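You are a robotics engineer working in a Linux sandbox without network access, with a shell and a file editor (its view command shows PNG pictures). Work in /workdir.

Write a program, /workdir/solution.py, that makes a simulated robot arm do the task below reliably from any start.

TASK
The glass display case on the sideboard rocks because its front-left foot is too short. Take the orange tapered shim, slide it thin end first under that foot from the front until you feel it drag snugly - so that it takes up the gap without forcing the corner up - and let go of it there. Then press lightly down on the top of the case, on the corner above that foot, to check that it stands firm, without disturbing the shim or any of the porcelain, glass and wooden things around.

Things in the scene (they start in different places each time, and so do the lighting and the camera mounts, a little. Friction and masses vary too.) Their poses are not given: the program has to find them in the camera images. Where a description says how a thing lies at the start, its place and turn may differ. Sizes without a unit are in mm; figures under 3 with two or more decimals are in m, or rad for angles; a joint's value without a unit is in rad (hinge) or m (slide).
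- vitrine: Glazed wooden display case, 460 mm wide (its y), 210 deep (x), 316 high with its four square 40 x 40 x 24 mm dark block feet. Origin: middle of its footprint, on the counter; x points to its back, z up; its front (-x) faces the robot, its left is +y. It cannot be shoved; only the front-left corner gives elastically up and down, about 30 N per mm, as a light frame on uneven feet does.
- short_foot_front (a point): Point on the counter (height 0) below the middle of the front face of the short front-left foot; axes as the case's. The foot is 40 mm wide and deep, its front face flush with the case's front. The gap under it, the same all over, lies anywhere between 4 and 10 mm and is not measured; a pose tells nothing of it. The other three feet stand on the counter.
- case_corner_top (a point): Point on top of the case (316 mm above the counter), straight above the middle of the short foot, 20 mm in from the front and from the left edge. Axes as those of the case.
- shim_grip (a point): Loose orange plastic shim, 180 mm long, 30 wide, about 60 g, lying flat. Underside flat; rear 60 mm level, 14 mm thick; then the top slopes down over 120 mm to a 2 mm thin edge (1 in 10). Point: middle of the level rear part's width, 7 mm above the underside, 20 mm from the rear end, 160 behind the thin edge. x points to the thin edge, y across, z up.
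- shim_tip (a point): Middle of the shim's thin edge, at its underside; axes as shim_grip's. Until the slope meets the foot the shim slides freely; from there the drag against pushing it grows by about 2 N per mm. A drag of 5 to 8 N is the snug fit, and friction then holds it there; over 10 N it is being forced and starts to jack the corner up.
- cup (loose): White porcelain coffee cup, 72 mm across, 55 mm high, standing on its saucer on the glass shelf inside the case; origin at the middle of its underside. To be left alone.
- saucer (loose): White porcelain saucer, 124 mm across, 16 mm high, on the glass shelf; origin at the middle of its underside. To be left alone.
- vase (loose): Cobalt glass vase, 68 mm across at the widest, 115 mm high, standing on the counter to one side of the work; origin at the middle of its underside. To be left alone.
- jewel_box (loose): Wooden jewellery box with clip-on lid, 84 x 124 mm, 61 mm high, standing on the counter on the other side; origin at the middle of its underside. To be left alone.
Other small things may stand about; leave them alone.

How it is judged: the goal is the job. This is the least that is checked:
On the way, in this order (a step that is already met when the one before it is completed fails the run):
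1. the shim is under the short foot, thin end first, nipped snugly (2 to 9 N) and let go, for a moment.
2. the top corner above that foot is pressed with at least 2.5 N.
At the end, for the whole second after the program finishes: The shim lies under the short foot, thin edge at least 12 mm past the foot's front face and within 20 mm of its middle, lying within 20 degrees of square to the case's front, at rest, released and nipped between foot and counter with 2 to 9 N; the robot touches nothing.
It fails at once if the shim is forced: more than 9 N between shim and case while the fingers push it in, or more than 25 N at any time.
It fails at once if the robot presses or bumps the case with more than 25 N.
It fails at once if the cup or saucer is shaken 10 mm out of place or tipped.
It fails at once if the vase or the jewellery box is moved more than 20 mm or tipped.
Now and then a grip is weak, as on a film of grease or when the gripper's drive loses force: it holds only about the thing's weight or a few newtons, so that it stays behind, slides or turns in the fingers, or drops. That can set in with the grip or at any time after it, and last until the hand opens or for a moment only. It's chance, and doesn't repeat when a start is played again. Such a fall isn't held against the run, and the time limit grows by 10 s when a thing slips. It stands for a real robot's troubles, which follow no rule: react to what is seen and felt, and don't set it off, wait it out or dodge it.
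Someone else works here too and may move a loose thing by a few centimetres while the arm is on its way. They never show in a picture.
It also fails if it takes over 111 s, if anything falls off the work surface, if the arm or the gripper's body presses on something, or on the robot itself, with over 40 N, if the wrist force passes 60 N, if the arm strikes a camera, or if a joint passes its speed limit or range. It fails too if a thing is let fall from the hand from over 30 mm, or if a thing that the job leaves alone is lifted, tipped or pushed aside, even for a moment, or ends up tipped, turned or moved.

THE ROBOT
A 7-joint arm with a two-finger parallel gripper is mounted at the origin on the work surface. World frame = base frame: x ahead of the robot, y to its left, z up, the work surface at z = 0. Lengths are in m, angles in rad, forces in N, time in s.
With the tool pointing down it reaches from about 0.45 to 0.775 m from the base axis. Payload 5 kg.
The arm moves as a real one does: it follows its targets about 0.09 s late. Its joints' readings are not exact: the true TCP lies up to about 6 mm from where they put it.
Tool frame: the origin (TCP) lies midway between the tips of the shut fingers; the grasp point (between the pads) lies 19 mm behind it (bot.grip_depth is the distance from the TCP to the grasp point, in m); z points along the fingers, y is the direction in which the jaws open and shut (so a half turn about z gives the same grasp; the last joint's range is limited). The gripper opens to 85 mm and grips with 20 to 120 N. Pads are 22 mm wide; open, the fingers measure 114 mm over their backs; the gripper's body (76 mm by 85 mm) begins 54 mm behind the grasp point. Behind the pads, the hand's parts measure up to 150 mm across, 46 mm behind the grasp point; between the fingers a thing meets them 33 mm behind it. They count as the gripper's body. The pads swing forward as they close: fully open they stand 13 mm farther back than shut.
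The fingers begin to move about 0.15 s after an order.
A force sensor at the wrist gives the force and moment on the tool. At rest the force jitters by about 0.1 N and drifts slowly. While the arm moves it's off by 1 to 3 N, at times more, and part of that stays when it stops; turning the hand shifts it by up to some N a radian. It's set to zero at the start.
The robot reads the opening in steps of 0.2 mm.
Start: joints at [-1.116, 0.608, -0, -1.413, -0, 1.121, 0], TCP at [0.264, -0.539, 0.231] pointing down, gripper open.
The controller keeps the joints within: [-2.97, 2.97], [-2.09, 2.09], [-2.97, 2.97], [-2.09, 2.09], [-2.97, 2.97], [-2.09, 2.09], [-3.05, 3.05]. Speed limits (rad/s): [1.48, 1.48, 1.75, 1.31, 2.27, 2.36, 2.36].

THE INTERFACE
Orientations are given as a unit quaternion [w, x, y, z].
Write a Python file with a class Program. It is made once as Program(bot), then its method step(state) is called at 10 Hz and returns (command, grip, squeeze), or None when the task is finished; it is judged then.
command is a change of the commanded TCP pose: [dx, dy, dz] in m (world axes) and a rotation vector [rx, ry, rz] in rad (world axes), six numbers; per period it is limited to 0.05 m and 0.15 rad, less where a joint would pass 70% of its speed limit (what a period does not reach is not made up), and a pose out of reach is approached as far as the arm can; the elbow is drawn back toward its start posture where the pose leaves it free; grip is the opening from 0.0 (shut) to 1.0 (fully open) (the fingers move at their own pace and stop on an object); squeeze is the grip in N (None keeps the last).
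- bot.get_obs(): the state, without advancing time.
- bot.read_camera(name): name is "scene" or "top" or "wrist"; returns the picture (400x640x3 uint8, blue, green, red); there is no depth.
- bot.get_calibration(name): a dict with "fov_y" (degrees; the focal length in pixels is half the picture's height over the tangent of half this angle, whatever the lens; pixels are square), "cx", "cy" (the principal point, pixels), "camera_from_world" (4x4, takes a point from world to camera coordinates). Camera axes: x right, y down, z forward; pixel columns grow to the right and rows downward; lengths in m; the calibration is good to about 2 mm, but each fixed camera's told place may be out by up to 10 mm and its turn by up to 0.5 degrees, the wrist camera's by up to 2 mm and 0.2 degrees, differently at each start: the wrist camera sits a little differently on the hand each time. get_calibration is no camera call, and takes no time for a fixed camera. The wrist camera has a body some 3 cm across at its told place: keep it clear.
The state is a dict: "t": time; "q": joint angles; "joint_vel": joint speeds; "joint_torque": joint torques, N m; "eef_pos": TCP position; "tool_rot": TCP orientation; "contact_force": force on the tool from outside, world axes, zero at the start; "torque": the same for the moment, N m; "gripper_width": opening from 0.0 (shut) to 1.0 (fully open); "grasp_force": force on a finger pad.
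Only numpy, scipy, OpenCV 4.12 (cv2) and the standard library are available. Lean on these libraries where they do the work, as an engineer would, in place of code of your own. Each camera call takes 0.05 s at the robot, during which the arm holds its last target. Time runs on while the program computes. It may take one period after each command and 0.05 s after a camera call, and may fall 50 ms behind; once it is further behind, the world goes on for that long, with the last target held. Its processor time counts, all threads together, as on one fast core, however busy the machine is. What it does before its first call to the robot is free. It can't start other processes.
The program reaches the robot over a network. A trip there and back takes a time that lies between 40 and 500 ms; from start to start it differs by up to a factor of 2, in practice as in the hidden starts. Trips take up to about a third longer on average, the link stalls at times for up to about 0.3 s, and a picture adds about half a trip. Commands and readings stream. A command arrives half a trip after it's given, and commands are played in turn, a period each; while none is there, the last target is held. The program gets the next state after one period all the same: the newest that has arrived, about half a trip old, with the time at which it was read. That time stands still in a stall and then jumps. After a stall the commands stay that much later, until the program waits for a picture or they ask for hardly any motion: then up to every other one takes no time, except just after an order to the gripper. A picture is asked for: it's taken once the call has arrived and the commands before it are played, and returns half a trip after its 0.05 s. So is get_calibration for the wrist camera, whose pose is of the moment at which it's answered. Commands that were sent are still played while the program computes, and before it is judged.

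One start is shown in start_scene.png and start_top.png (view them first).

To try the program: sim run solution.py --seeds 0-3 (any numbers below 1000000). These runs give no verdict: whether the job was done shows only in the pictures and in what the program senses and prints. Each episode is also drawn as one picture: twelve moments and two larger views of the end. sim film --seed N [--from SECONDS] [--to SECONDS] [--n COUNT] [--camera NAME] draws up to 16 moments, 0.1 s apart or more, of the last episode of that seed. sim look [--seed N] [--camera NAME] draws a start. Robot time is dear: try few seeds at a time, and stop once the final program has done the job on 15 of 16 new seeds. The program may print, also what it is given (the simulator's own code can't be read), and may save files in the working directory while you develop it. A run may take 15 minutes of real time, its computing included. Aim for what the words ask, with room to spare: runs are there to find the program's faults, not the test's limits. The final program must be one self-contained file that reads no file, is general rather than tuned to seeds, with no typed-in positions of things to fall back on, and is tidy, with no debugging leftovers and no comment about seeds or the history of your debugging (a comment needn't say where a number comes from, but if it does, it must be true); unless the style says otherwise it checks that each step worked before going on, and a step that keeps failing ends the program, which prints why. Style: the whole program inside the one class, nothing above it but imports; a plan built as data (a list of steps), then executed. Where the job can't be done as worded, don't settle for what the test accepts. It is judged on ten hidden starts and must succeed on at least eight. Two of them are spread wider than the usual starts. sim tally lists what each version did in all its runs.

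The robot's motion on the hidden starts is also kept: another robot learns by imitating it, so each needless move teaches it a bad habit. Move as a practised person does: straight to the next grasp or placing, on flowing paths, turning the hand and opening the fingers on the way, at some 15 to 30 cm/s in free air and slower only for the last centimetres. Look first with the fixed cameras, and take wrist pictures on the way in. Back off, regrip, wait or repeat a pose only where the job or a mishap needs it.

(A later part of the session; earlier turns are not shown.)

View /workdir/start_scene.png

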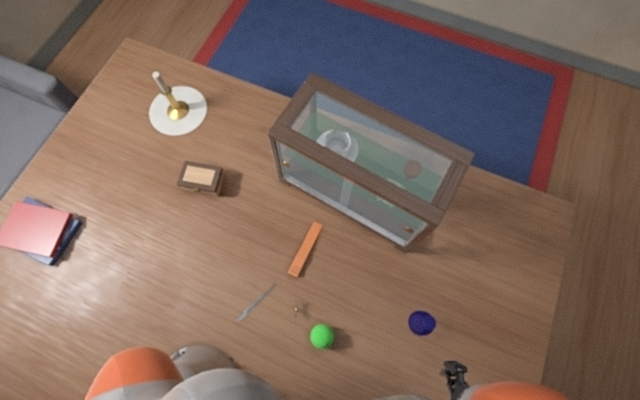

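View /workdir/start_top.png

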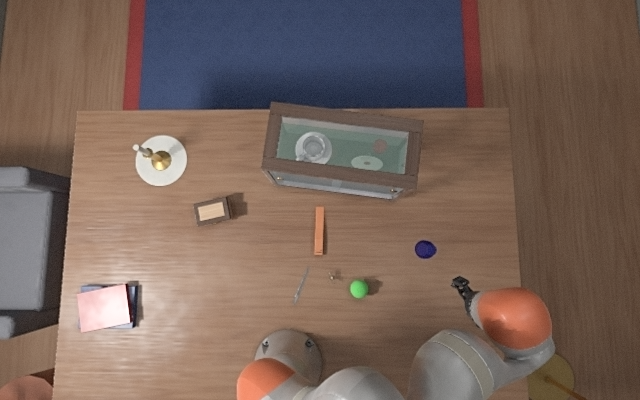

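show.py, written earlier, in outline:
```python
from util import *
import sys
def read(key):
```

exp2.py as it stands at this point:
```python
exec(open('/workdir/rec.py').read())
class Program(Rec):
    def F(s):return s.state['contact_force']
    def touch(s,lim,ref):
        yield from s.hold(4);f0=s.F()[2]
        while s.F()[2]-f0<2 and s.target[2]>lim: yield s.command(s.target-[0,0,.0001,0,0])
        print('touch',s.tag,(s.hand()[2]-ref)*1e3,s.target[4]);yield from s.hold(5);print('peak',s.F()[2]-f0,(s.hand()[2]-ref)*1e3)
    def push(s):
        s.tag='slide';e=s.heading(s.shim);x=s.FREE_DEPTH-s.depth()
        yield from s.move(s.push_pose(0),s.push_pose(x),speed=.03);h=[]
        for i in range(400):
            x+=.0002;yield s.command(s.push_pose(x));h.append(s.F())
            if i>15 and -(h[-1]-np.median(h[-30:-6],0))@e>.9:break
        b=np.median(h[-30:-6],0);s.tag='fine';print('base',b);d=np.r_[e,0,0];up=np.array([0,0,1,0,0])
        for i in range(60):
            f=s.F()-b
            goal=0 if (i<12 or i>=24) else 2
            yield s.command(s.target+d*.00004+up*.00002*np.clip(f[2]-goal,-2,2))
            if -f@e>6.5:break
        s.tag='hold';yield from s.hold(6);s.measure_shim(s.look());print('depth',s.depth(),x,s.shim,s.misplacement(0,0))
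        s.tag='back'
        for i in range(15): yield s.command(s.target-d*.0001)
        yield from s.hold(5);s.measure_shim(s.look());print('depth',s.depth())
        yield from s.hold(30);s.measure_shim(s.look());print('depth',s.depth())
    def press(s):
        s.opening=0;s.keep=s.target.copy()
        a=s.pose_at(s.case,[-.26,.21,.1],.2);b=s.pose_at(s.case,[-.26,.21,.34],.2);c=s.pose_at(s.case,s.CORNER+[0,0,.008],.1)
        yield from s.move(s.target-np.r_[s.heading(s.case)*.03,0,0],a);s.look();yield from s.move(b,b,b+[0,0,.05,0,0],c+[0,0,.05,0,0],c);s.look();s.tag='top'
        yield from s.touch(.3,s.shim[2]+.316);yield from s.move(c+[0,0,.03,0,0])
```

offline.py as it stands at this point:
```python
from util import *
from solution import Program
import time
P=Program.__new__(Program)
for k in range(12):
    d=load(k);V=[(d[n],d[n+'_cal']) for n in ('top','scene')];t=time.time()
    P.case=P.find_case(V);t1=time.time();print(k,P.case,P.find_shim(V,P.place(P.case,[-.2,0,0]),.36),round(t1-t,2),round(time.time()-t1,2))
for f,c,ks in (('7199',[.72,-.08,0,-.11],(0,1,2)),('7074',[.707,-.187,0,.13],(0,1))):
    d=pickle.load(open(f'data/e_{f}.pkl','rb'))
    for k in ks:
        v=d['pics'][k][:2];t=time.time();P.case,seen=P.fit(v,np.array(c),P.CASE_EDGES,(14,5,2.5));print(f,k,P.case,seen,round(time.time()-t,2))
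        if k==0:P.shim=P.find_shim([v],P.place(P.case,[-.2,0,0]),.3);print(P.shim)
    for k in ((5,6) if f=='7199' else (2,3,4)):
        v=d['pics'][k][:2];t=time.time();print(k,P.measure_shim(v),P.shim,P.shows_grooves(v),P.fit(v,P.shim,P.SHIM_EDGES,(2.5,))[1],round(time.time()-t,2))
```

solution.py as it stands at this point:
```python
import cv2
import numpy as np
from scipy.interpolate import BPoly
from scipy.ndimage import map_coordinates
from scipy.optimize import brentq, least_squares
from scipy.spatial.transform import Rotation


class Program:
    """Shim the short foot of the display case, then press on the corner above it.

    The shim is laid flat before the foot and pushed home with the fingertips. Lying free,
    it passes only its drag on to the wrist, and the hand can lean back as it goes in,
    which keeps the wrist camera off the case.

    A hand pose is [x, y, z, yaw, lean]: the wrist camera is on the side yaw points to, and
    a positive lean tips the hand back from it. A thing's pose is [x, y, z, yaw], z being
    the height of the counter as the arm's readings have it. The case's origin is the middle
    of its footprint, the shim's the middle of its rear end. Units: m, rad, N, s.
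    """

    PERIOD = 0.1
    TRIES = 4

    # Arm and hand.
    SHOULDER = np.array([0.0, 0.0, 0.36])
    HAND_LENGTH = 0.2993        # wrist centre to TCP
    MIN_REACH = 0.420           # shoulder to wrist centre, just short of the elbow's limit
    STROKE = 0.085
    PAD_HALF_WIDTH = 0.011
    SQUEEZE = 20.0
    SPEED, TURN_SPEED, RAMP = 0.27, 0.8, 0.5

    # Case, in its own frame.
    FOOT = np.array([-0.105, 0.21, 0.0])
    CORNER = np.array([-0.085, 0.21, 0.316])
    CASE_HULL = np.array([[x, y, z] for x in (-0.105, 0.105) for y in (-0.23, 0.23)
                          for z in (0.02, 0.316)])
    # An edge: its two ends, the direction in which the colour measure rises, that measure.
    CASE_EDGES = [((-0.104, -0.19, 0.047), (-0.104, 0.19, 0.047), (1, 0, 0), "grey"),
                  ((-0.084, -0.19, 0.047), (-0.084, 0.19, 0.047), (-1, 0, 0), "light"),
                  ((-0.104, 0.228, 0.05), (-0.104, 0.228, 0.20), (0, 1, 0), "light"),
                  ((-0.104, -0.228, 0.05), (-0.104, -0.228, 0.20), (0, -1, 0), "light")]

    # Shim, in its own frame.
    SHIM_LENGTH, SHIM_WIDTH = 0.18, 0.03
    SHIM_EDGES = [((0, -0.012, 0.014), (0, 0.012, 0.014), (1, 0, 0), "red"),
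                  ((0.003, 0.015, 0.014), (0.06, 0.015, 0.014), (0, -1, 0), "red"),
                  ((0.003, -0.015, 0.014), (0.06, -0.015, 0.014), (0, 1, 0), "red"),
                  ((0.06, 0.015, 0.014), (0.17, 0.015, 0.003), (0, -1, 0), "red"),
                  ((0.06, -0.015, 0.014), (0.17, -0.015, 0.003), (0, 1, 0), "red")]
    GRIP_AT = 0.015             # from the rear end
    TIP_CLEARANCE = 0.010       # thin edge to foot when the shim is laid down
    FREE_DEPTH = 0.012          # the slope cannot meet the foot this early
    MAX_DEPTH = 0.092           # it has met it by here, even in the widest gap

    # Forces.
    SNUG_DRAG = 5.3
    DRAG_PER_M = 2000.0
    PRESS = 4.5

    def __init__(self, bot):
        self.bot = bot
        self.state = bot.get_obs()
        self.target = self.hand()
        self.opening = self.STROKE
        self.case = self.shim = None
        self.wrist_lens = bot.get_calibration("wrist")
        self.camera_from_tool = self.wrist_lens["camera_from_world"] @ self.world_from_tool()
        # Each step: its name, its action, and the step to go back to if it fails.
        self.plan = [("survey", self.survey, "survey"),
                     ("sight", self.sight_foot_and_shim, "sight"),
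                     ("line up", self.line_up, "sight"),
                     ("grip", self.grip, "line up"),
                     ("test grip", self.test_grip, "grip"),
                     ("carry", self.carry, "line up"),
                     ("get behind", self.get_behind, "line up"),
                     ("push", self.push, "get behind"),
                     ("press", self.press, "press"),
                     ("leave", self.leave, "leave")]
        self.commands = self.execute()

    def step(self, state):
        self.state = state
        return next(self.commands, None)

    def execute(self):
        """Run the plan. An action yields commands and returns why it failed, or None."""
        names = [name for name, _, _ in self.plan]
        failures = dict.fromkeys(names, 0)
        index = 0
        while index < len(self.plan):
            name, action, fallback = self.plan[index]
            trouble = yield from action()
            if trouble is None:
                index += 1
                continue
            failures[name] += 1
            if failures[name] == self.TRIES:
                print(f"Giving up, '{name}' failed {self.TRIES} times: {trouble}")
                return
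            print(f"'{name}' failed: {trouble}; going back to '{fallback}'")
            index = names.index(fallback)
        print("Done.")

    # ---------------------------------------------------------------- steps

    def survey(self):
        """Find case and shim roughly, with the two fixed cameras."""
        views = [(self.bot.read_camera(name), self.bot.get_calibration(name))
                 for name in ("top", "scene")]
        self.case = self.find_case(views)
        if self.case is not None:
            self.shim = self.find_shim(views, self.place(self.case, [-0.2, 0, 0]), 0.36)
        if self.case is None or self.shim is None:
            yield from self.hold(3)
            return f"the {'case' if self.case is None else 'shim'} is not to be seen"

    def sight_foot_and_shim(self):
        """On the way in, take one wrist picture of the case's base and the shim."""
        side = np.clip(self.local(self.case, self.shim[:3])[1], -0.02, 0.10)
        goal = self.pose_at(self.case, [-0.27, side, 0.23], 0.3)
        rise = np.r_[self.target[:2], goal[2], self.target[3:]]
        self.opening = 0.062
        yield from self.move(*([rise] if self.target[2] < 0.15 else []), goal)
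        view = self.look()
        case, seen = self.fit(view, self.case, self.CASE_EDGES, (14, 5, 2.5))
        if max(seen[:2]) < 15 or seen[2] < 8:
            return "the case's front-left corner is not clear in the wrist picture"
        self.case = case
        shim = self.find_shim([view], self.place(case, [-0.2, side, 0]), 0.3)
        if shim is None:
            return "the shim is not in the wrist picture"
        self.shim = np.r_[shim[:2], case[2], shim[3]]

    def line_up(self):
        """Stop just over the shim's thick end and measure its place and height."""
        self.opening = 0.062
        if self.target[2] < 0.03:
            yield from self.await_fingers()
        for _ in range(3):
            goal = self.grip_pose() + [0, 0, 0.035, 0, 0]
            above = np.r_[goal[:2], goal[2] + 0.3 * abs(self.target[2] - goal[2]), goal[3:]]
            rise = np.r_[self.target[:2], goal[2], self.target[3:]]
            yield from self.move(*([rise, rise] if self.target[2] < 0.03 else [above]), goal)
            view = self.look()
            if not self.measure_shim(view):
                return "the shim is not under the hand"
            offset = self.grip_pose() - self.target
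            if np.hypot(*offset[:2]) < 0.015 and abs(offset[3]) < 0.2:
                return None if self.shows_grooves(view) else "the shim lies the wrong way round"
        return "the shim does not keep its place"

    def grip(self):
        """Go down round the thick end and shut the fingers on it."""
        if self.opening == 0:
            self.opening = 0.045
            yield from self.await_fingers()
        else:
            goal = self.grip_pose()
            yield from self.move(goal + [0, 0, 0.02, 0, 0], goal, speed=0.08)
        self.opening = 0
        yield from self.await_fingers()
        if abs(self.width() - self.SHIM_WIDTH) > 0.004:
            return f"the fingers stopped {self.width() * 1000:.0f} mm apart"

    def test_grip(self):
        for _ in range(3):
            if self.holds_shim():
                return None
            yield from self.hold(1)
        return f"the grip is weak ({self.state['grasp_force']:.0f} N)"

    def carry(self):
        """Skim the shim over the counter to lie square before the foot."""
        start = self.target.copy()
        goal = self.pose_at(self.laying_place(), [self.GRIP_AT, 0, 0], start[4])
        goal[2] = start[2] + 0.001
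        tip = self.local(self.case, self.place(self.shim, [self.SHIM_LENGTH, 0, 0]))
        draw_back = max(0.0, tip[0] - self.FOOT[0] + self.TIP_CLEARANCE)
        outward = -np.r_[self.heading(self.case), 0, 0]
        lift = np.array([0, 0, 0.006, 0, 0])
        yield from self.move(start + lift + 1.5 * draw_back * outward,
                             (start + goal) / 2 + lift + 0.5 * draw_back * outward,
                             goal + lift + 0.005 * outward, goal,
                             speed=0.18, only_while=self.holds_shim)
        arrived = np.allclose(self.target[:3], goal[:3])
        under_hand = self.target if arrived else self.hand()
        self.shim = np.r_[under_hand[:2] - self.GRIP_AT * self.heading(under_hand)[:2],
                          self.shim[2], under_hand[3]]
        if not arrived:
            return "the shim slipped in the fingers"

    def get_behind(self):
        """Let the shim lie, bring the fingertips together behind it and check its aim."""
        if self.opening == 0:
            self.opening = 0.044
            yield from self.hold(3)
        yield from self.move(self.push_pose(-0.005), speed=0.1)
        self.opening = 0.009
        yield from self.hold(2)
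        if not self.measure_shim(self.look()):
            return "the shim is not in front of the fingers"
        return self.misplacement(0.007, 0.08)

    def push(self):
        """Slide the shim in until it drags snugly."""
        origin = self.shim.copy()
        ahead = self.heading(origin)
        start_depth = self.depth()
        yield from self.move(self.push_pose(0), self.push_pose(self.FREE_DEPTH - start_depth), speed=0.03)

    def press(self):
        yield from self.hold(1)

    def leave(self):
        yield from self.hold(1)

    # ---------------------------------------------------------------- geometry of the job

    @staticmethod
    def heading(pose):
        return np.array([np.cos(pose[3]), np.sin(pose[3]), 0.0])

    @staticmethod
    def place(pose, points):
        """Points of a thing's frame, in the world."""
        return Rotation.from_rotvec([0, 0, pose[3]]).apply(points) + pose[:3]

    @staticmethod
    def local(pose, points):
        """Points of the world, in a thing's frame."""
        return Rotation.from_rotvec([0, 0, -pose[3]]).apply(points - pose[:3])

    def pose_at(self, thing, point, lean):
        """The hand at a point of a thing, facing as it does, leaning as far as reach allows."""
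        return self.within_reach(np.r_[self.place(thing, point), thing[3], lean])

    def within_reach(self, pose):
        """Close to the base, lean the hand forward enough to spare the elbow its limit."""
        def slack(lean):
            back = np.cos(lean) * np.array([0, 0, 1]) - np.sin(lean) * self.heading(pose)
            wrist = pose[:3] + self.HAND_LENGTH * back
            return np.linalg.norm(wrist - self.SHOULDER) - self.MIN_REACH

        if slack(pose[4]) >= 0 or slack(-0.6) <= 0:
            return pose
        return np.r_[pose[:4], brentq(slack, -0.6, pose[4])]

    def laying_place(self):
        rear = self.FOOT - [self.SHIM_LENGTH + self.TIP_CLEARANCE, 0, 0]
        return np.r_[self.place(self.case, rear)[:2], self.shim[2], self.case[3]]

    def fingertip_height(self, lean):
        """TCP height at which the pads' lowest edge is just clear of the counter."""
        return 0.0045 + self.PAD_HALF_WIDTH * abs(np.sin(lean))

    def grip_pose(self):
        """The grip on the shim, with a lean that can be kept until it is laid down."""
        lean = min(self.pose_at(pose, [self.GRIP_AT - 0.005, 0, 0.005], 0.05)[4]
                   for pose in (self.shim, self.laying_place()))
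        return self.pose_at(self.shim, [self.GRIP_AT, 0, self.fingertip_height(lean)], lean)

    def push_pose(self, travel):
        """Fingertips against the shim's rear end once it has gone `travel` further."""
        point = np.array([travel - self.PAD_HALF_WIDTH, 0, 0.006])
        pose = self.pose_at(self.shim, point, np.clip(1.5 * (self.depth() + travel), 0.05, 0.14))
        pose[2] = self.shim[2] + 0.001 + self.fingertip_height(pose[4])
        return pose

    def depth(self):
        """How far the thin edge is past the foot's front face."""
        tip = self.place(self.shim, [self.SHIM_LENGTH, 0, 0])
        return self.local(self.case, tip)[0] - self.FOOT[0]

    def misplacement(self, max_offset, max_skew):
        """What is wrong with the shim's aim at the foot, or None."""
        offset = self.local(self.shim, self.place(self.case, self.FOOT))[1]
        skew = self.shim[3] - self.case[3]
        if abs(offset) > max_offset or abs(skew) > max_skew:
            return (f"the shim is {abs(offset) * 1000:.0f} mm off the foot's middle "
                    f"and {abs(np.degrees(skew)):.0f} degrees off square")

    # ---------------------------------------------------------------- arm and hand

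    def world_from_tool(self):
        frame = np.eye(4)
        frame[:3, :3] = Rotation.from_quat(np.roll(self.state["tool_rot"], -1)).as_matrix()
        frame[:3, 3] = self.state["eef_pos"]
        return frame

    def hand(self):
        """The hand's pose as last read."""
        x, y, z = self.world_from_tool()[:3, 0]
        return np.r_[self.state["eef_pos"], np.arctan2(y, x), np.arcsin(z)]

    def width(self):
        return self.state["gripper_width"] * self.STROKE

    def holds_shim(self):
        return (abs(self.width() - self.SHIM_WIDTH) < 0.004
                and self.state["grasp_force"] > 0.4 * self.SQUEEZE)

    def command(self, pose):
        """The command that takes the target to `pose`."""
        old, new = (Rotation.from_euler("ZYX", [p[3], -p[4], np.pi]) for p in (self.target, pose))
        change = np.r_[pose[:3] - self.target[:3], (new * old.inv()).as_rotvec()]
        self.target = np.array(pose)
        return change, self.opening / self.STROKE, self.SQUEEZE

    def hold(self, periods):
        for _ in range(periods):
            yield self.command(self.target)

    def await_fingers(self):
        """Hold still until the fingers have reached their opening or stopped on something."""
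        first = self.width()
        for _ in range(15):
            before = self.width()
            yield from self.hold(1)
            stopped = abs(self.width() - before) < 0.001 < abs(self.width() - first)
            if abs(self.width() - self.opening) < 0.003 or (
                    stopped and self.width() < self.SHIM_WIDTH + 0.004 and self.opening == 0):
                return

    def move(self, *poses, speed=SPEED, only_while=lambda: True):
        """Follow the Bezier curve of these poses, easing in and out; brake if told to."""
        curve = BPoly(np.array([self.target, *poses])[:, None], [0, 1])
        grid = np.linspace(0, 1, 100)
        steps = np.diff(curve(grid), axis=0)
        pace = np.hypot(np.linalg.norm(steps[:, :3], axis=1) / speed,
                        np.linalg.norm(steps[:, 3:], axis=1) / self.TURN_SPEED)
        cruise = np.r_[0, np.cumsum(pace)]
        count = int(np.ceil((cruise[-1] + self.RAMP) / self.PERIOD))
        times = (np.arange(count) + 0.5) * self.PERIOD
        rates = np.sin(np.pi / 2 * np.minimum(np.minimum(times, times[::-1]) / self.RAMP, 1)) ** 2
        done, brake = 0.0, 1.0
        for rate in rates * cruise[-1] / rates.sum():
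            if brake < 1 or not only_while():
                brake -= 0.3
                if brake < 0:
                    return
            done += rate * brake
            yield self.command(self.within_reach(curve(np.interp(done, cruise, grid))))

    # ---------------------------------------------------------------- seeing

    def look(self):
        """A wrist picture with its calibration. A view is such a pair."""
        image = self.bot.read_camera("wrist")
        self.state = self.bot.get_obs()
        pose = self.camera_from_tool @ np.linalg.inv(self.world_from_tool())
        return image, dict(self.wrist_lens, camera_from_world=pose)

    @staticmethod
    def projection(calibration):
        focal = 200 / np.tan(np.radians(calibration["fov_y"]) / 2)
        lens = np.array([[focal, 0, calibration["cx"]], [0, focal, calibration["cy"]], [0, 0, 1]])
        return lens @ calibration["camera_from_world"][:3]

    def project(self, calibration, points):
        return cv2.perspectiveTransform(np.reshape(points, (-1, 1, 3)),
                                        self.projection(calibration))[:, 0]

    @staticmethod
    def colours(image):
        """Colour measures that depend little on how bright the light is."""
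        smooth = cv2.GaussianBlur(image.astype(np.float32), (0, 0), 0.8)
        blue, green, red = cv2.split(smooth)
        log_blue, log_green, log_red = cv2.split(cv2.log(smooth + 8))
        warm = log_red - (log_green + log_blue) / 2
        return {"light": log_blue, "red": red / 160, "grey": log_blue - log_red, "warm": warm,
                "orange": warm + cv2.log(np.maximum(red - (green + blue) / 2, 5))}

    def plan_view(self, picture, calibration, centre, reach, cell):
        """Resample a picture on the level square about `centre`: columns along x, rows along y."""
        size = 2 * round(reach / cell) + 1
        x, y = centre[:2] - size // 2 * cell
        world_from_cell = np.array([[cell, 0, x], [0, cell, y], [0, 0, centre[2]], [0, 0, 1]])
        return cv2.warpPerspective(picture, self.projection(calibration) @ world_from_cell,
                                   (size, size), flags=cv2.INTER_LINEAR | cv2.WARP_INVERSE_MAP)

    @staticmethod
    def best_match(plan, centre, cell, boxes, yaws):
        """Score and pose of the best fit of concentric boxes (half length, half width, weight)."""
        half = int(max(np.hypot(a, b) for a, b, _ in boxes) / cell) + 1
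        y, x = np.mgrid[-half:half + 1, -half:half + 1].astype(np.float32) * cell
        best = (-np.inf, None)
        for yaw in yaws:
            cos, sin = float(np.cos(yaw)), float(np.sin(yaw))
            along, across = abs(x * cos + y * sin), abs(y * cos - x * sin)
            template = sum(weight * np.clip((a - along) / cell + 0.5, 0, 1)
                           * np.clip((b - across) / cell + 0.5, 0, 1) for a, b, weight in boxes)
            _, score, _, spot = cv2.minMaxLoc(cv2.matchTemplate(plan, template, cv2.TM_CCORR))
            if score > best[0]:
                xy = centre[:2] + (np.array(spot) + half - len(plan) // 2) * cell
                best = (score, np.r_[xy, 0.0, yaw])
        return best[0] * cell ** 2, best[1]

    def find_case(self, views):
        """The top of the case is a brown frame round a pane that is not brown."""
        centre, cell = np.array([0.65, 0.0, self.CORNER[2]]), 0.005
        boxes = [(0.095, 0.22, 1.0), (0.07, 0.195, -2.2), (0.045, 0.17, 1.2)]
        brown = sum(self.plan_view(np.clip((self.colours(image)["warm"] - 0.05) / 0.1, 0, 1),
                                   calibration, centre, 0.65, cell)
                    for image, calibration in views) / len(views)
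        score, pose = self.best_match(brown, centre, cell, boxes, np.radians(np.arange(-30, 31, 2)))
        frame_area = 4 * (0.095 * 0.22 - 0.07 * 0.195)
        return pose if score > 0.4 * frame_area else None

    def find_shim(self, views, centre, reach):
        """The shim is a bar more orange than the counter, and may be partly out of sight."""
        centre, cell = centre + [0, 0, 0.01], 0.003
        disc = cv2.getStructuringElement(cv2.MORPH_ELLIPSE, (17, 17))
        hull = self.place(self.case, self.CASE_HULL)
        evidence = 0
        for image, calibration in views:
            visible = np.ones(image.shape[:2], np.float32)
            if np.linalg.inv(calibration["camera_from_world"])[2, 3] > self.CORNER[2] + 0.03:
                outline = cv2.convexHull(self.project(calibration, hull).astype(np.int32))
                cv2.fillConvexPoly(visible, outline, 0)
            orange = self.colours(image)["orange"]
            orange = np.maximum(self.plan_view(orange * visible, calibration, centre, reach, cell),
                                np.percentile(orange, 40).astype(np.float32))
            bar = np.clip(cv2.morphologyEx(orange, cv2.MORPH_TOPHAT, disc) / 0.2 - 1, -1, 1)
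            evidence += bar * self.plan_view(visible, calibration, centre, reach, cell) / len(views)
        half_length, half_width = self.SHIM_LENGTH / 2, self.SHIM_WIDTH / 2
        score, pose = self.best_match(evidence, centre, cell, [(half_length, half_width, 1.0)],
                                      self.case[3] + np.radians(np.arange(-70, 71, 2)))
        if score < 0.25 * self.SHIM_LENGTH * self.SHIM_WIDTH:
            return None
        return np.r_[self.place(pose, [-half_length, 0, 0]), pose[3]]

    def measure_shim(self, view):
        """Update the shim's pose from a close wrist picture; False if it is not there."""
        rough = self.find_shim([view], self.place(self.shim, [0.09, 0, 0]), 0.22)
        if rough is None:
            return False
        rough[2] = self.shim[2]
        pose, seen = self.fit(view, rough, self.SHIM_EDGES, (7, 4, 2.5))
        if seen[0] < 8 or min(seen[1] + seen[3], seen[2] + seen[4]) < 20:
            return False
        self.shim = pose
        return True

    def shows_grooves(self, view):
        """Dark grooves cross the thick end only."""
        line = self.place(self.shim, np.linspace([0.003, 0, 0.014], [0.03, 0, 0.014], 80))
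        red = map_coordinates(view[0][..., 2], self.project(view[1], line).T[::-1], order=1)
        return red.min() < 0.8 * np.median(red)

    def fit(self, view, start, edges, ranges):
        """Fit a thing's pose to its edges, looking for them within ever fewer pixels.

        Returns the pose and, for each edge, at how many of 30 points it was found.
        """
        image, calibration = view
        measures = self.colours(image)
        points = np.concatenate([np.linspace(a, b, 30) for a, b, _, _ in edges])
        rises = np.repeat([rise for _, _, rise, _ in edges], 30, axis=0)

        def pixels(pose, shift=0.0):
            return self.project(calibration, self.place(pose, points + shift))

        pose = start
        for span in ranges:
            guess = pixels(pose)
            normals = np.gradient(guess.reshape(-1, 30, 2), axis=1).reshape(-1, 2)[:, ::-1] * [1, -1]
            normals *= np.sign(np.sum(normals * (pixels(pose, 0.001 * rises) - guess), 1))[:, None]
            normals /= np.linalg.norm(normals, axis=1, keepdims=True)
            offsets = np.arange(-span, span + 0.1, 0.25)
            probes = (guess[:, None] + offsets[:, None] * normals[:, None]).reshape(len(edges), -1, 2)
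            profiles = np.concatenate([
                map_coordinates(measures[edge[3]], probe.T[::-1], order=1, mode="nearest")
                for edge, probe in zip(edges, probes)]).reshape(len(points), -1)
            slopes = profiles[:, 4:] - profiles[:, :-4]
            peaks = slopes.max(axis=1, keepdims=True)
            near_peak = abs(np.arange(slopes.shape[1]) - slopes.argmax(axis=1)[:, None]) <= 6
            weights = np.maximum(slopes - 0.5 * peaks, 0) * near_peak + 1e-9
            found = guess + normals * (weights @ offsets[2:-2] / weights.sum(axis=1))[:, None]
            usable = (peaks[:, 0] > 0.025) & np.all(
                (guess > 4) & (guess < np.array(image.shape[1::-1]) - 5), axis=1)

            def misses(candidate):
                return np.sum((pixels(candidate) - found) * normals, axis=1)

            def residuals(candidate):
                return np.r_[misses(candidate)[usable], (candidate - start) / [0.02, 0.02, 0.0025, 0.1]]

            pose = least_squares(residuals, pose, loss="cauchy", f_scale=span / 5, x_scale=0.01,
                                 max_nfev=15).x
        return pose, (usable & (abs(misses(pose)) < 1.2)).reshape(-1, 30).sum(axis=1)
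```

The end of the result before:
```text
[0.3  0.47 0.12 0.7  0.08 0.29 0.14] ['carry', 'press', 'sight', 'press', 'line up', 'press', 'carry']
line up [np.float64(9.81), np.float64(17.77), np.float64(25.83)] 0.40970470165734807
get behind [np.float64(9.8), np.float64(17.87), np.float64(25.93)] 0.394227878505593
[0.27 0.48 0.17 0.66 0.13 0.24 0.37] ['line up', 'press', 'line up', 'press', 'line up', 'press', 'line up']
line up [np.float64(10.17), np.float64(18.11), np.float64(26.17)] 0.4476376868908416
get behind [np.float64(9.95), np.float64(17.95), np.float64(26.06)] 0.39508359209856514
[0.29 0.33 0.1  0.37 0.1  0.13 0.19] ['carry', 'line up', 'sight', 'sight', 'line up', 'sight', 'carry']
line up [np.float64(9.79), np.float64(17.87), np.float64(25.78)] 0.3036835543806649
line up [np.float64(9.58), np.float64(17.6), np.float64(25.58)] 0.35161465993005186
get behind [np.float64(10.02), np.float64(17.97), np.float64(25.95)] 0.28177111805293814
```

```bash
cd /workdir; python3 - <<'E'
s=open('solution.py').read()
def rep(a,b):
    global s
    assert s.count(a)==1,(a,s.count(a)); s=s.replace(a,b)
def between(a,b,new):
    global s
    i=s.index(a);j=s.index(b,i);s=s[:i]+new+s[j:]
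rep('''    MIN_REACH''','''    UPPER_ARM, FOREARM = 0.42, 0.40
    MIN_REACH''')
rep("    SPEED, TURN_SPEED, RAMP = 0.27, 0.8, 0.5\n","""    SPEED, TURN_SPEED, ELBOW_SPEED = 0.27, 0.8, 0.8
    RAMP = 0.5                  # time taken to speed up or slow down
""")
rep("    GRIP_AT =","    GROOVES = np.array([0.010, 0.018, 0.026])\n    GRIP_AT =")
between("    # Forces.","    def __init__",'''    # Feeling for contact: the force aimed at, the least that counts as reached, the force
    # per metre commanded, the arm's own give per newton and the top speed.
    SNUG = dict(aim=6.0, enough=5.5, stiffness=2750.0, give=9.5e-5, speed=0.005)
    PRESS = dict(aim=8.0, enough=4.5, stiffness=13000.0, give=2e-5, speed=0.002)
    COUNTER_FRICTION = 0.45
    SAG = 2.2e-5                # how far the fingertips sink per newton of drag

''')
rep('''                     ("press", self.press, "press"),
''','''                     ("check fit", self.check_fit, "get behind"),
                     ("reach corner", self.reach_corner, "reach corner"),
                     ("press", self.press, "reach corner"),
''')
rep("-0.02, 0.10)","-0.02, 0.06)");rep("[-0.27, side, 0.23]","[-0.26, side, 0.25]")
rep('''        self.opening = 0.062
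        if self.target[2] < 0.03:''','''        if self.depth() > 0.05:
            return "the shim lies too far under the case to be gripped"
        self.opening = 0.062
        if self.target[2] < 0.03:''')
rep('''            view = self.look()
            if not self.measure_shim(view):
                return "the shim is not under the hand"''','''            if not self.measure_shim(self.look()):
                return "the shim's thick end is not under the hand"''')
rep('''return None if self.shows_grooves(view) else "the shim lies the wrong way round"''','return None')
rep("np.allclose(self.target[:3], goal[:3])","np.allclose(self.target[:3], goal[:3], atol=0.002)")
rep('''        self.opening = 0.009
        yield from self.hold(2)
''','''        self.opening = 0.009
        yield from self.settle()
''')
between("    def push(self)","    # ---------------------------------------------------------------- geometry",'''    def push(self):
        """Slide the shim in, briskly while it must be free, then by feel until it drags snugly."""
        ahead = self.heading(self.shim)
        travel = max(self.FREE_DEPTH - self.depth(), -0.005)
        if travel > 0:
            yield from self.move(self.push_pose(0), self.push_pose(travel), speed=0.035)

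        def path(distance, drag):
            return self.push_pose(travel + distance) + [0, 0, self.SAG * drag, 0, 0]

        # Whatever the fingertips press down adds friction that is not the foot's.
        sense = -ahead - [0, 0, self.COUNTER_FRICTION]
        limit = self.MAX_DEPTH - self.depth() - travel
        distance, drag, _ = yield from self.feel(path, ahead, sense, limit, **self.SNUG)
        self.shim[:3] += (travel + distance) * ahead
        if drag < self.SNUG["enough"]:
            return f"no snug drag within the shim's slope ({drag:.1f} N)"
        print(f"Snug at {drag:.1f} N of drag.")

    def check_fit(self):
        if not self.measure_shim(self.look()):
            return "the shim is not in front of the fingers"
        if not self.FREE_DEPTH + 0.002 < self.depth() < self.MAX_DEPTH:
            return f"the shim stopped {self.depth() * 1000:.0f} mm under the foot"
        return self.misplacement(0.012, 0.17)

    def reach_corner(self):
        """Back straight off the shim and swing up over the case's front, to above the corner."""
        goal = self.press_pose(0)
        if self.target[2] > self.CORNER[2] - 0.02:
            yield from self.move(goal)
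        else:
            ahead, up = np.r_[self.heading(self.case), 0, 0], np.array([0, 0, 1.0, 0, 0])
            back = self.target - 0.05 * ahead
            high = np.r_[back[:2], goal[2:]]
            yield from self.move(back, back + 0.2 * up, high + 0.08 * up, goal + 0.07 * up, goal)
        yield from self.settle()

    def press(self):
        """Press lightly on the corner and feel that it does not sink."""
        up = np.array([0.0, 0.0, 1.0])
        _, force, sunk = yield from self.feel(lambda distance, _: self.press_pose(distance),
                                              -up, up, 0.016, **self.PRESS)
        if force < self.PRESS["enough"]:
            return "the top of the case is not where it should be"
        if sunk > 0.001:
            return f"the corner sank {sunk * 1000:.1f} mm"
        print(f"The corner stands firm: {sunk * 1000:.1f} mm of give under {force:.1f} N.")

    def leave(self):
        pressing = self.state["contact_force"][2]
        yield from self.move(self.target + [0, 0, 0.03, 0, 0])
        if self.state["contact_force"][2] > pressing - 2 and self.hand()[2] < self.CORNER[2] + 0.02:
            return "the hand is still on the case"

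''')
rep('''    def within_reach(self, pose):''','''    def arm_span(self, pose):
        """Distance from the shoulder to the wrist centre."""
        back = np.cos(pose[4]) * np.array([0, 0, 1]) - np.sin(pose[4]) * self.heading(pose)
        return np.linalg.norm(pose[:3] + self.HAND_LENGTH * back - self.SHOULDER)

    def elbow_angle(self, pose):
        a, b = self.UPPER_ARM, self.FOREARM
        return np.arccos(np.clip((self.arm_span(pose) ** 2 - a * a - b * b) / (2 * a * b), -1, 1))

    def within_reach(self, pose):''')
between("            back = np.cos(lean)","\n        if slack(pose[4])","            return self.arm_span(np.r_[pose[:4], lean]) - self.MIN_REACH\n")
rep('''    def depth(self):''','''    def press_pose(self, descent):
        """The pads' lowest edge `descent` down from a start just above the corner."""
        lean = 0.2
        edge_to_tcp = self.PAD_HALF_WIDTH * np.array([np.cos(lean), 0, np.sin(lean)])
        case = np.r_[self.case[:2], self.shim[2], self.case[3]]
        return self.pose_at(case, self.CORNER + edge_to_tcp + [0, 0, 0.006 - descent], lean)

    def depth(self):''')
rep('''    def await_fingers(self):''','''    def settle(self):
        """Hold until the arm is read to be at rest, and take that reading as the target."""
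        for _ in range(15):
            before = self.state
            yield from self.hold(1)
            moved = np.linalg.norm(self.state["eef_pos"] - before["eef_pos"])
            if self.state["t"] > before["t"] + 0.05 and moved < 0.0001:
                break
        self.target = self.hand()

    def await_fingers(self):''')
between("        steps = np.diff(curve(grid)","        cruise =",'''        track = np.array([self.within_reach(pose) for pose in curve(grid)])
        steps = np.diff(track, axis=0)
        pace = np.max([np.linalg.norm(steps[:, :3], axis=1) / speed,
                       np.linalg.norm(steps[:, 3:], axis=1) / self.TURN_SPEED,
                       abs(np.diff([self.elbow_angle(pose) for pose in track])) / self.ELBOW_SPEED],
                      axis=0)
''')
rep("grid = np.linspace(0, 1, 100)","grid = np.linspace(0, 1, 60)")
rep('''    # ---------------------------------------------------------------- seeing
''','''    def feel(self, path, direction, sense, limit, aim, enough, stiffness, give, speed):
        """Creep along `path` until the force along `sense` stands at about `aim`.

        The target never runs further ahead of the last reading than would raise the force
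        to `aim`, so a late or stalled link slows the hand but cannot make it overshoot.
        Force is counted from what was read a little earlier on the way, which removes the
        sensor's drift. Returns the distance gone, the force, and the give since contact.
        """
        origin = path(0, 0)[:3]
        places, readings = [], []
        distance = load = 0.0
        touched, reached, last_time = 0.0, 0, -np.inf
        for _ in range(400):
            place = (self.state["eef_pos"] - origin) @ direction
            if self.state["t"] > last_time:
                last_time = self.state["t"]
                places.append(place)
                readings.append(self.state["contact_force"] @ sense)
                free = np.array(readings)[np.array(places) < place - 1.3 * aim / stiffness]
                zero = np.median(free[-12:] if len(free) >= 3 else readings[:3])
                force = readings[-1] - zero
                load = np.mean(readings[-2:]) - zero
                reached = reached + 1 if load >= enough else 0
                touched = place if load < 1.2 else touched
            if reached == 3 or place > limit:
                break
            room = place + force * give + (aim - force) / stiffness - distance
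            least = 0.05 / stiffness if load < enough and room > -1.5 / stiffness else 0.0
            distance += np.clip(0.6 * room, least, speed * self.PERIOD)
            yield self.command(path(distance, max(load - 0.5, 0)))
        return distance, load, place - touched

    # ---------------------------------------------------------------- seeing
''')
between("        hull = self.place(self.case, self.CASE_HULL)","        half_length, half_width",'''        evidence = 0
        for image, calibration in views:
            orange = self.colours(image)["orange"]
            plan = self.plan_view(orange, calibration, centre, reach, cell)
            visible = (plan > 0) & ~self.hidden_by_case(calibration, centre, len(plan), cell)
            plan = np.maximum(plan * visible, np.percentile(orange, 40).astype(np.float32))
            bar = np.clip(cv2.morphologyEx(plan, cv2.MORPH_TOPHAT, disc) / 0.2 - 1, -1, 1)
            evidence += bar * visible / len(views)
''')
rep('''    def find_shim(self''','''    def hidden_by_case(self, calibration, centre, size, cell):
        """The cells of a plan view that the case hides from the camera."""
        eye = np.linalg.inv(calibration["camera_from_world"])[:3, 3]
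        rays = self.place(self.case, self.CASE_HULL) - eye
        shadow = eye[:2] + rays[:, :2] * (centre[2] - eye[2]) / np.minimum(rays[:, 2:], -0.03)
        outline = cv2.convexHull(np.int32((shadow - centre[:2]) / cell + size // 2))
        return cv2.fillConvexPoly(np.zeros((size, size), np.uint8), outline, 1) > 0

    def find_shim(self''')
between("        rough[2] = self.shim[2]","        pose, seen = self.fit(view, rough",'''        rough[2] = self.shim[2]
        rough = self.align_to_grooves(view, rough)
        if rough is None:
            return False
''')
between("    def shows_grooves","    def fit(",'''    def align_to_grooves(self, view, pose):
        """Shift a rough pose along the shim onto the dark grooves that mark its thick end."""
        shifts = np.arange(-0.02, 0.02, 0.0003)

        def brightness(offset):
            x = (shifts[:, None] + self.GROOVES + offset).ravel()
            line = self.place(pose, np.c_[x, np.zeros_like(x), np.full_like(x, 0.014)])
            return map_coordinates(view[0][..., 2] + 1.0, self.project(view[1], line).T[::-1],
                                   order=1, mode="nearest").reshape(len(shifts), -1)

        darkness = (1 - brightness(0) / np.minimum(brightness(-0.003), brightness(0.003))).min(1)
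        if darkness.max() < 0.15:
            return None
        return np.r_[self.place(pose, [shifts[darkness.argmax()], 0, 0]), pose[3]]

''')
rep("self.SHIM_EDGES, (7, 4, 2.5)","self.SHIM_EDGES, (6, 4, 2.5)")
open('solution.py','w').write(s)
E
sed -i 's/P.shows_grooves(v),//' offline.py; python3 offline.py
echo "exec(open('/workdir/rec.py').read())
Program=Rec" > dev.py; sim run dev.py --seeds 5-7
```

```text
0 [ 0.72   -0.08    0.     -0.1047] [ 0.45   -0.0376  0.     -0.1396] 0.05 0.04
1 [ 0.76   -0.18    0.     -0.0349] [ 0.4485 -0.1962  0.     -0.3491] 0.04 0.04
2 [ 0.765  -0.17    0.     -0.1396] [ 0.4504 -0.1216  0.      0.1047] 0.04 0.04
3 [ 0.72   -0.16    0.      0.0349] [ 0.4512 -0.0681  0.      0.0349] 0.04 0.04
4 [ 0.76   -0.095   0.      0.0698] [ 0.4017 -0.0517  0.     -0.0698] 0.04 0.04
5 [ 0.705  -0.185   0.      0.1396] [ 0.4187 -0.1132  0.     -0.4189] 0.04 0.04
6 [ 0.74   -0.145   0.     -0.0349] [ 0.4048 -0.0458  0.      0.2443] 0.04 0.04
7 [ 0.74   -0.135   0.      0.1396] [ 0.4389 -0.0885  0.      0.2094] 0.04 0.04
8 [ 0.775  -0.125   0.      0.1047] [ 0.4015 -0.1571  0.     -0.3491] 0.04 0.04
9 [ 0.725  -0.22    0.      0.0698] [ 0.3949 -0.0846  0.      0.1745] 0.04 0.04
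10 [ 0.745  -0.235   0.     -0.1047] [ 0.4365 -0.1727  0.      0.1745] 0.04 0.04
11 [ 0.71   -0.235   0.     -0.1047] [ 0.3976 -0.1459  0.      0.2793] 0.04 0.04
7199 0 [ 0.7204 -0.0886  0.0037 -0.1209] [30 30 19 30] 0.02
[ 0.4475 -0.0477  0.     -0.1209]
7199 1 [ 0.7194 -0.0889  0.003  -0.1218] [30 30 30 29] 0.01
7199 2 [ 0.7271 -0.0885 -0.0092 -0.1221] [24 24 17  0] 0.01
5 True [ 0.4523 -0.0508  0.0043 -0.1128] [30 30 30 22 22] 0.05
6 True [ 0.4522 -0.0507  0.004  -0.1125] [30 30 28 20 20] 0.05
7074 0 [ 0.708  -0.1924  0.0022  0.1392] [27 30 22  8] 0.01
[ 0.4217 -0.1175  0.     -0.4193]
7074 1 [ 0.709  -0.1911 -0.0001  0.1397] [23 26 22  0] 0.01
2 True [ 0.4244 -0.1178  0.0029 -0.4219] [30 30 30 30 30] 0.05
3 True [ 0.4242 -0.1178  0.0019 -0.4217] [30 30 30 26 26] 0.05
4 True [ 0.4241 -0.1178  0.0017 -0.4213] [30 27 26 22 23] 0.05
seed 5: stopped at 27.17 s: the program stopped with an error, or used up its computing time (27.17 s, 0.16 s of it while the program computed)
  peaks (forces smoothed over 0.04 s; joint_speed as a share of its limit): {'wrist_N': 8.81, 'joint_speed': 0.47}
  printed:
    Traceback (most recent call last):
      File "<string>", line 18, in step
      File "<string>", line 92, in step
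      File "<string>", line 101, in execute
      File "<string>", line 11, in g
    TypeError: 'NoneType' object is not iterable
    key 08571
    survey 0.1-0.1 case [ 0.76   -0.095   0.      0.0698] shim [ 0.4017 -0.0517  0.     -0.0698] 
    sight 0.1-3.9 case [ 0.7599 -0.0985  0.0036  0.0676] shim [ 0.4006 -0.0546  0.0036 -0.072 ] 
    line up 3.9-5.7 case [ 0.7599 -0.0985  0.0036  0.0676] shim [ 0.4017 -0.0567  0.002  -0.0636] 
    grip 5.7-7.5 case [ 0.7599 -0.0985  0.0036  0.0676] shim [ 0.4017 -0.0567  0.002  -0.0636] 
    test grip 7.5-7.5 case [ 0.7599 -0.0985  0.0036  0.0676] shim [ 0.4017 -0.0567  0.002  -0.0636] 
    carry 7.5-8.9 case [ 0.7599 -0.0985  0.0036  0.0676] shim [0.4514 0.0911 0.002  0.0676] 
    get behind 8.9-10.9 case [ 0.7599 -0.0985  0.0036  0.0676] shim [0.4514 0.0897 0.003  0.077 ] 
    Snug at 5.6 N of drag.
    push 10.9-26.6 case [ 0.7599 -0.0985  0.0036  0.0676] shim [0.5286 0.0956 0.003  0.077 ] 
seed 6: stopped at 21.44 s: the program stopped with an error, or used up its computing time (21.44 s, 0.15 s of it while the program computed)
  peaks (forces smoothed over 0.04 s; joint_speed as a share of its limit): {'wrist_N': 9.0, 'joint_speed': 0.48}
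  printed:
    Traceback (most recent call last):
      File "<string>", line 18, in step
      File "<string>", line 92, in step
      File "<string>", line 101, in execute
      File "<string>", line 11, in g
    TypeError: 'NoneType' object is not iterable
    key 31805
    survey 0.1-0.1 case [ 0.74   -0.145   0.     -0.0349] shim [ 0.4048 -0.0458  0.      0.2443] 
    sight 0.1-3.5 case [ 0.7387 -0.159  -0.0074 -0.041 ] shim [ 0.3969 -0.0491 -0.0074  0.2383] 
    line up 3.5-5.2 case [ 0.7387 -0.159  -0.0074 -0.041 ] shim [ 0.401  -0.0525  0.004   0.246 ] 
    grip 5.2-6.8 case [ 0.7387 -0.159  -0.0074 -0.041 ] shim [ 0.401  -0.0525  0.004   0.246 ] 
    test grip 6.8-6.8 case [ 0.7387 -0.159  -0.0074 -0.041 ] shim [ 0.401  -0.0525  0.004   0.246 ] 
    carry 6.8-8.0 case [ 0.7387 -0.159  -0.0074 -0.041 ] shim [ 0.4526  0.0629  0.004  -0.041 ] 
    get behind 8.0-9.9 case [ 0.7387 -0.159  -0.0074 -0.041 ] shim [ 0.4525  0.0615  0.005  -0.0314] 
    Snug at 5.7 N of drag.
    push 9.9-21.1 case [ 0.7387 -0.159  -0.0074 -0.041 ] shim [ 0.5174  0.0595  0.005  -0.0314] 
seed 7: stopped at 20.54 s: the program stopped with an error, or used up its computing time (20.54 s, 0.27 s of it while the program computed)
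  peaks (forces smoothed over 0.04 s; joint_speed as a share of its limit): {'wrist_N': 7.57, 'joint_speed': 0.47}
  printed:
    Traceback (most recent call last):
      File "<string>", line 18, in step
      File "<string>", line 92, in step
      File "<string>", line 101, in execute
      File "<string>", line 11, in g
    TypeError: 'NoneType' object is not iterable
    key 11609
    survey 0.1-0.1 case [ 0.74   -0.135   0.      0.1396] shim [ 0.4389 -0.0885  0.      0.2094] 
    sight 0.1-3.8 case [ 0.7401 -0.1355  0.0042  0.1431] shim [ 0.4396 -0.0906  0.0042  0.2129] 
    line up 3.8-5.5 case [ 0.7401 -0.1355  0.0042  0.1431] shim [ 0.4437 -0.0889  0.0034  0.2048] 
    grip 5.5-7.4 case [ 0.7401 -0.1355  0.0042  0.1431] shim [ 0.4437 -0.0889  0.0034  0.2048] 
    test grip 7.4-7.4 case [ 0.7401 -0.1355  0.0042  0.1431] shim [ 0.4437 -0.0889  0.0034  0.2048] 
    carry 7.4-8.6 case [ 0.7401 -0.1355  0.0042  0.1431] shim [0.4182 0.0303 0.0034 0.1431] 
    get behind 8.6-10.7 case [ 0.7401 -0.1355  0.0042  0.1431] shim [0.4178 0.0302 0.004  0.1441] 
    Snug at 5.7 N of drag.
    push 10.7-19.9 case [ 0.7401 -0.1355  0.0042  0.1431] shim [0.4662 0.0373 0.004  0.1441] 
seed 5 drawn, picture: /workdir/pics/film_21_5.png
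seed 6 drawn, picture: /workdir/pics/film_21_6.png
seed 7 drawn, picture: /workdir/pics/film_21_7.png
3 run
```

```bash
cd /workdir; cat > view.py <<'E'
from show import *
from solution import Program
P=Program.__new__(Program)
rows=[]
for k in sys.argv[1:]:
    log,pics=read(k);im,c,tag,case,shim=pics[0]
    pose,seen=P.fit((im,c),case,P.CASE_EDGES,(14,5,2.5));print(k,case,pose,seen)
    o=cv2.resize(im[:160],None,fx=1.5,fy=1.5,interpolation=cv2.INTER_CUBIC)
    for a,b,_,_ in P.CASE_EDGES:
        for p in P.project(c,P.place(pose,np.linspace(a,b,15))):cv2.circle(o,tuple(np.int32((p+.5)*1.5*16-8)),16,(0,255,0),-1,cv2.LINE_AA,4)
    last=cv2.resize([p for p in pics if p[2] in('push','check fit')][-1][0],(384,240)) if len(pics)>3 else np.zeros((240,384,3),np.uint8)
    L=[l for l in log if l[0] in('push',)][-60:]+[l for l in log if l[0]=='reach corner'][:10];F=np.array([l[2]['contact_force'] for l in L]);e=P.heading(pose);x=np.arange(len(F))
    T=[l for l in log if l[0] in('press','leave')][-35:];ser=[(x,-F@e),(x,F[:,2])]
    if T:ser.append((np.arange(len(T)),np.array([l[2]['contact_force'][2] for l in T])))
    rows.append(np.hstack([o,last,plot(ser,500,240,k)]))
cv2.imwrite('pics/a.png',np.vstack(rows))
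E
python3 view.py 08571 31805 11609 87865 01935 29936
```

View /workdir/pics/a.png

```text
08571 [ 0.76   -0.095   0.      0.0698] [ 0.7599 -0.0985  0.0036  0.0676] [28 30 29 14]
31805 [ 0.74   -0.145   0.     -0.0349] [ 0.7387 -0.159  -0.0074 -0.041 ] [30 30 30 14]
11609 [ 0.74   -0.135   0.      0.1396] [ 0.7401 -0.1355  0.0042  0.1431] [27 30 29 14]
87865 [ 0.72   -0.08    0.     -0.1047] [ 0.7209 -0.0876  0.0046 -0.1205] [30 30 15 15]
Traceback (most recent call last):
  File "/workdir/view.py", line 11, in <module>
    last=cv2.resize([p for p in pics if p[2] in('push','check fit')][-1][0],(384,240)) if len(pics)>3 else np.zeros((240,384,3),np.uint8)
                    ~~~~~~~~~~~~~~~~~~~~~~~~~~~~~~~~~~~~~~~~~~~~~~~~^^^^
IndexError: list index out of range
```

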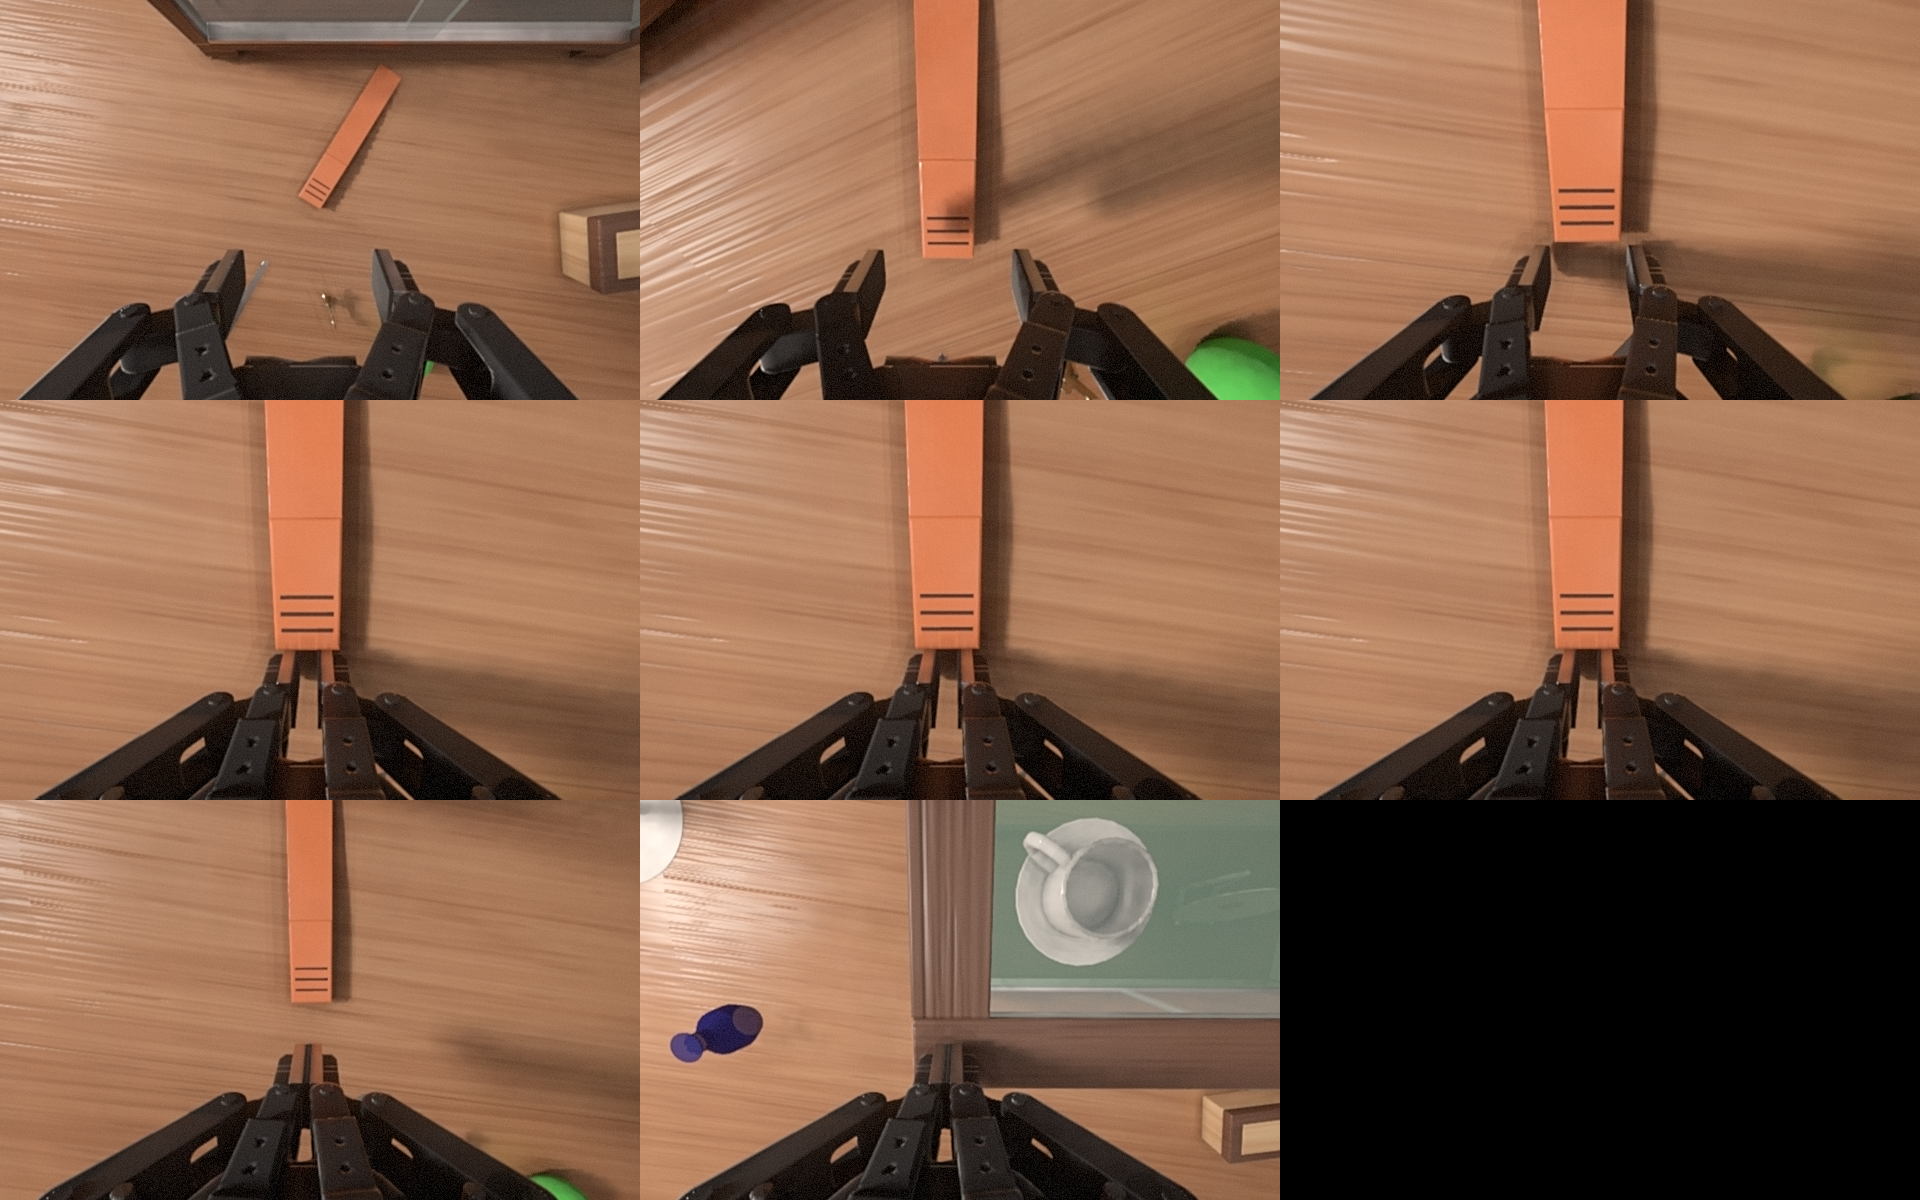

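```bash
cd /workdir; python3 view.py 08571 31805 11609
```

View /workdir/pics/a.png

```text
08571 [ 0.76   -0.095   0.      0.0698] [ 0.7599 -0.0985  0.0036  0.0676] [28 30 29 14]
31805 [ 0.74   -0.145   0.     -0.0349] [ 0.7387 -0.159  -0.0074 -0.041 ] [30 30 30 14]
11609 [ 0.74   -0.135   0.      0.1396] [ 0.7401 -0.1355  0.0042  0.1431] [27 30 29 14]
```

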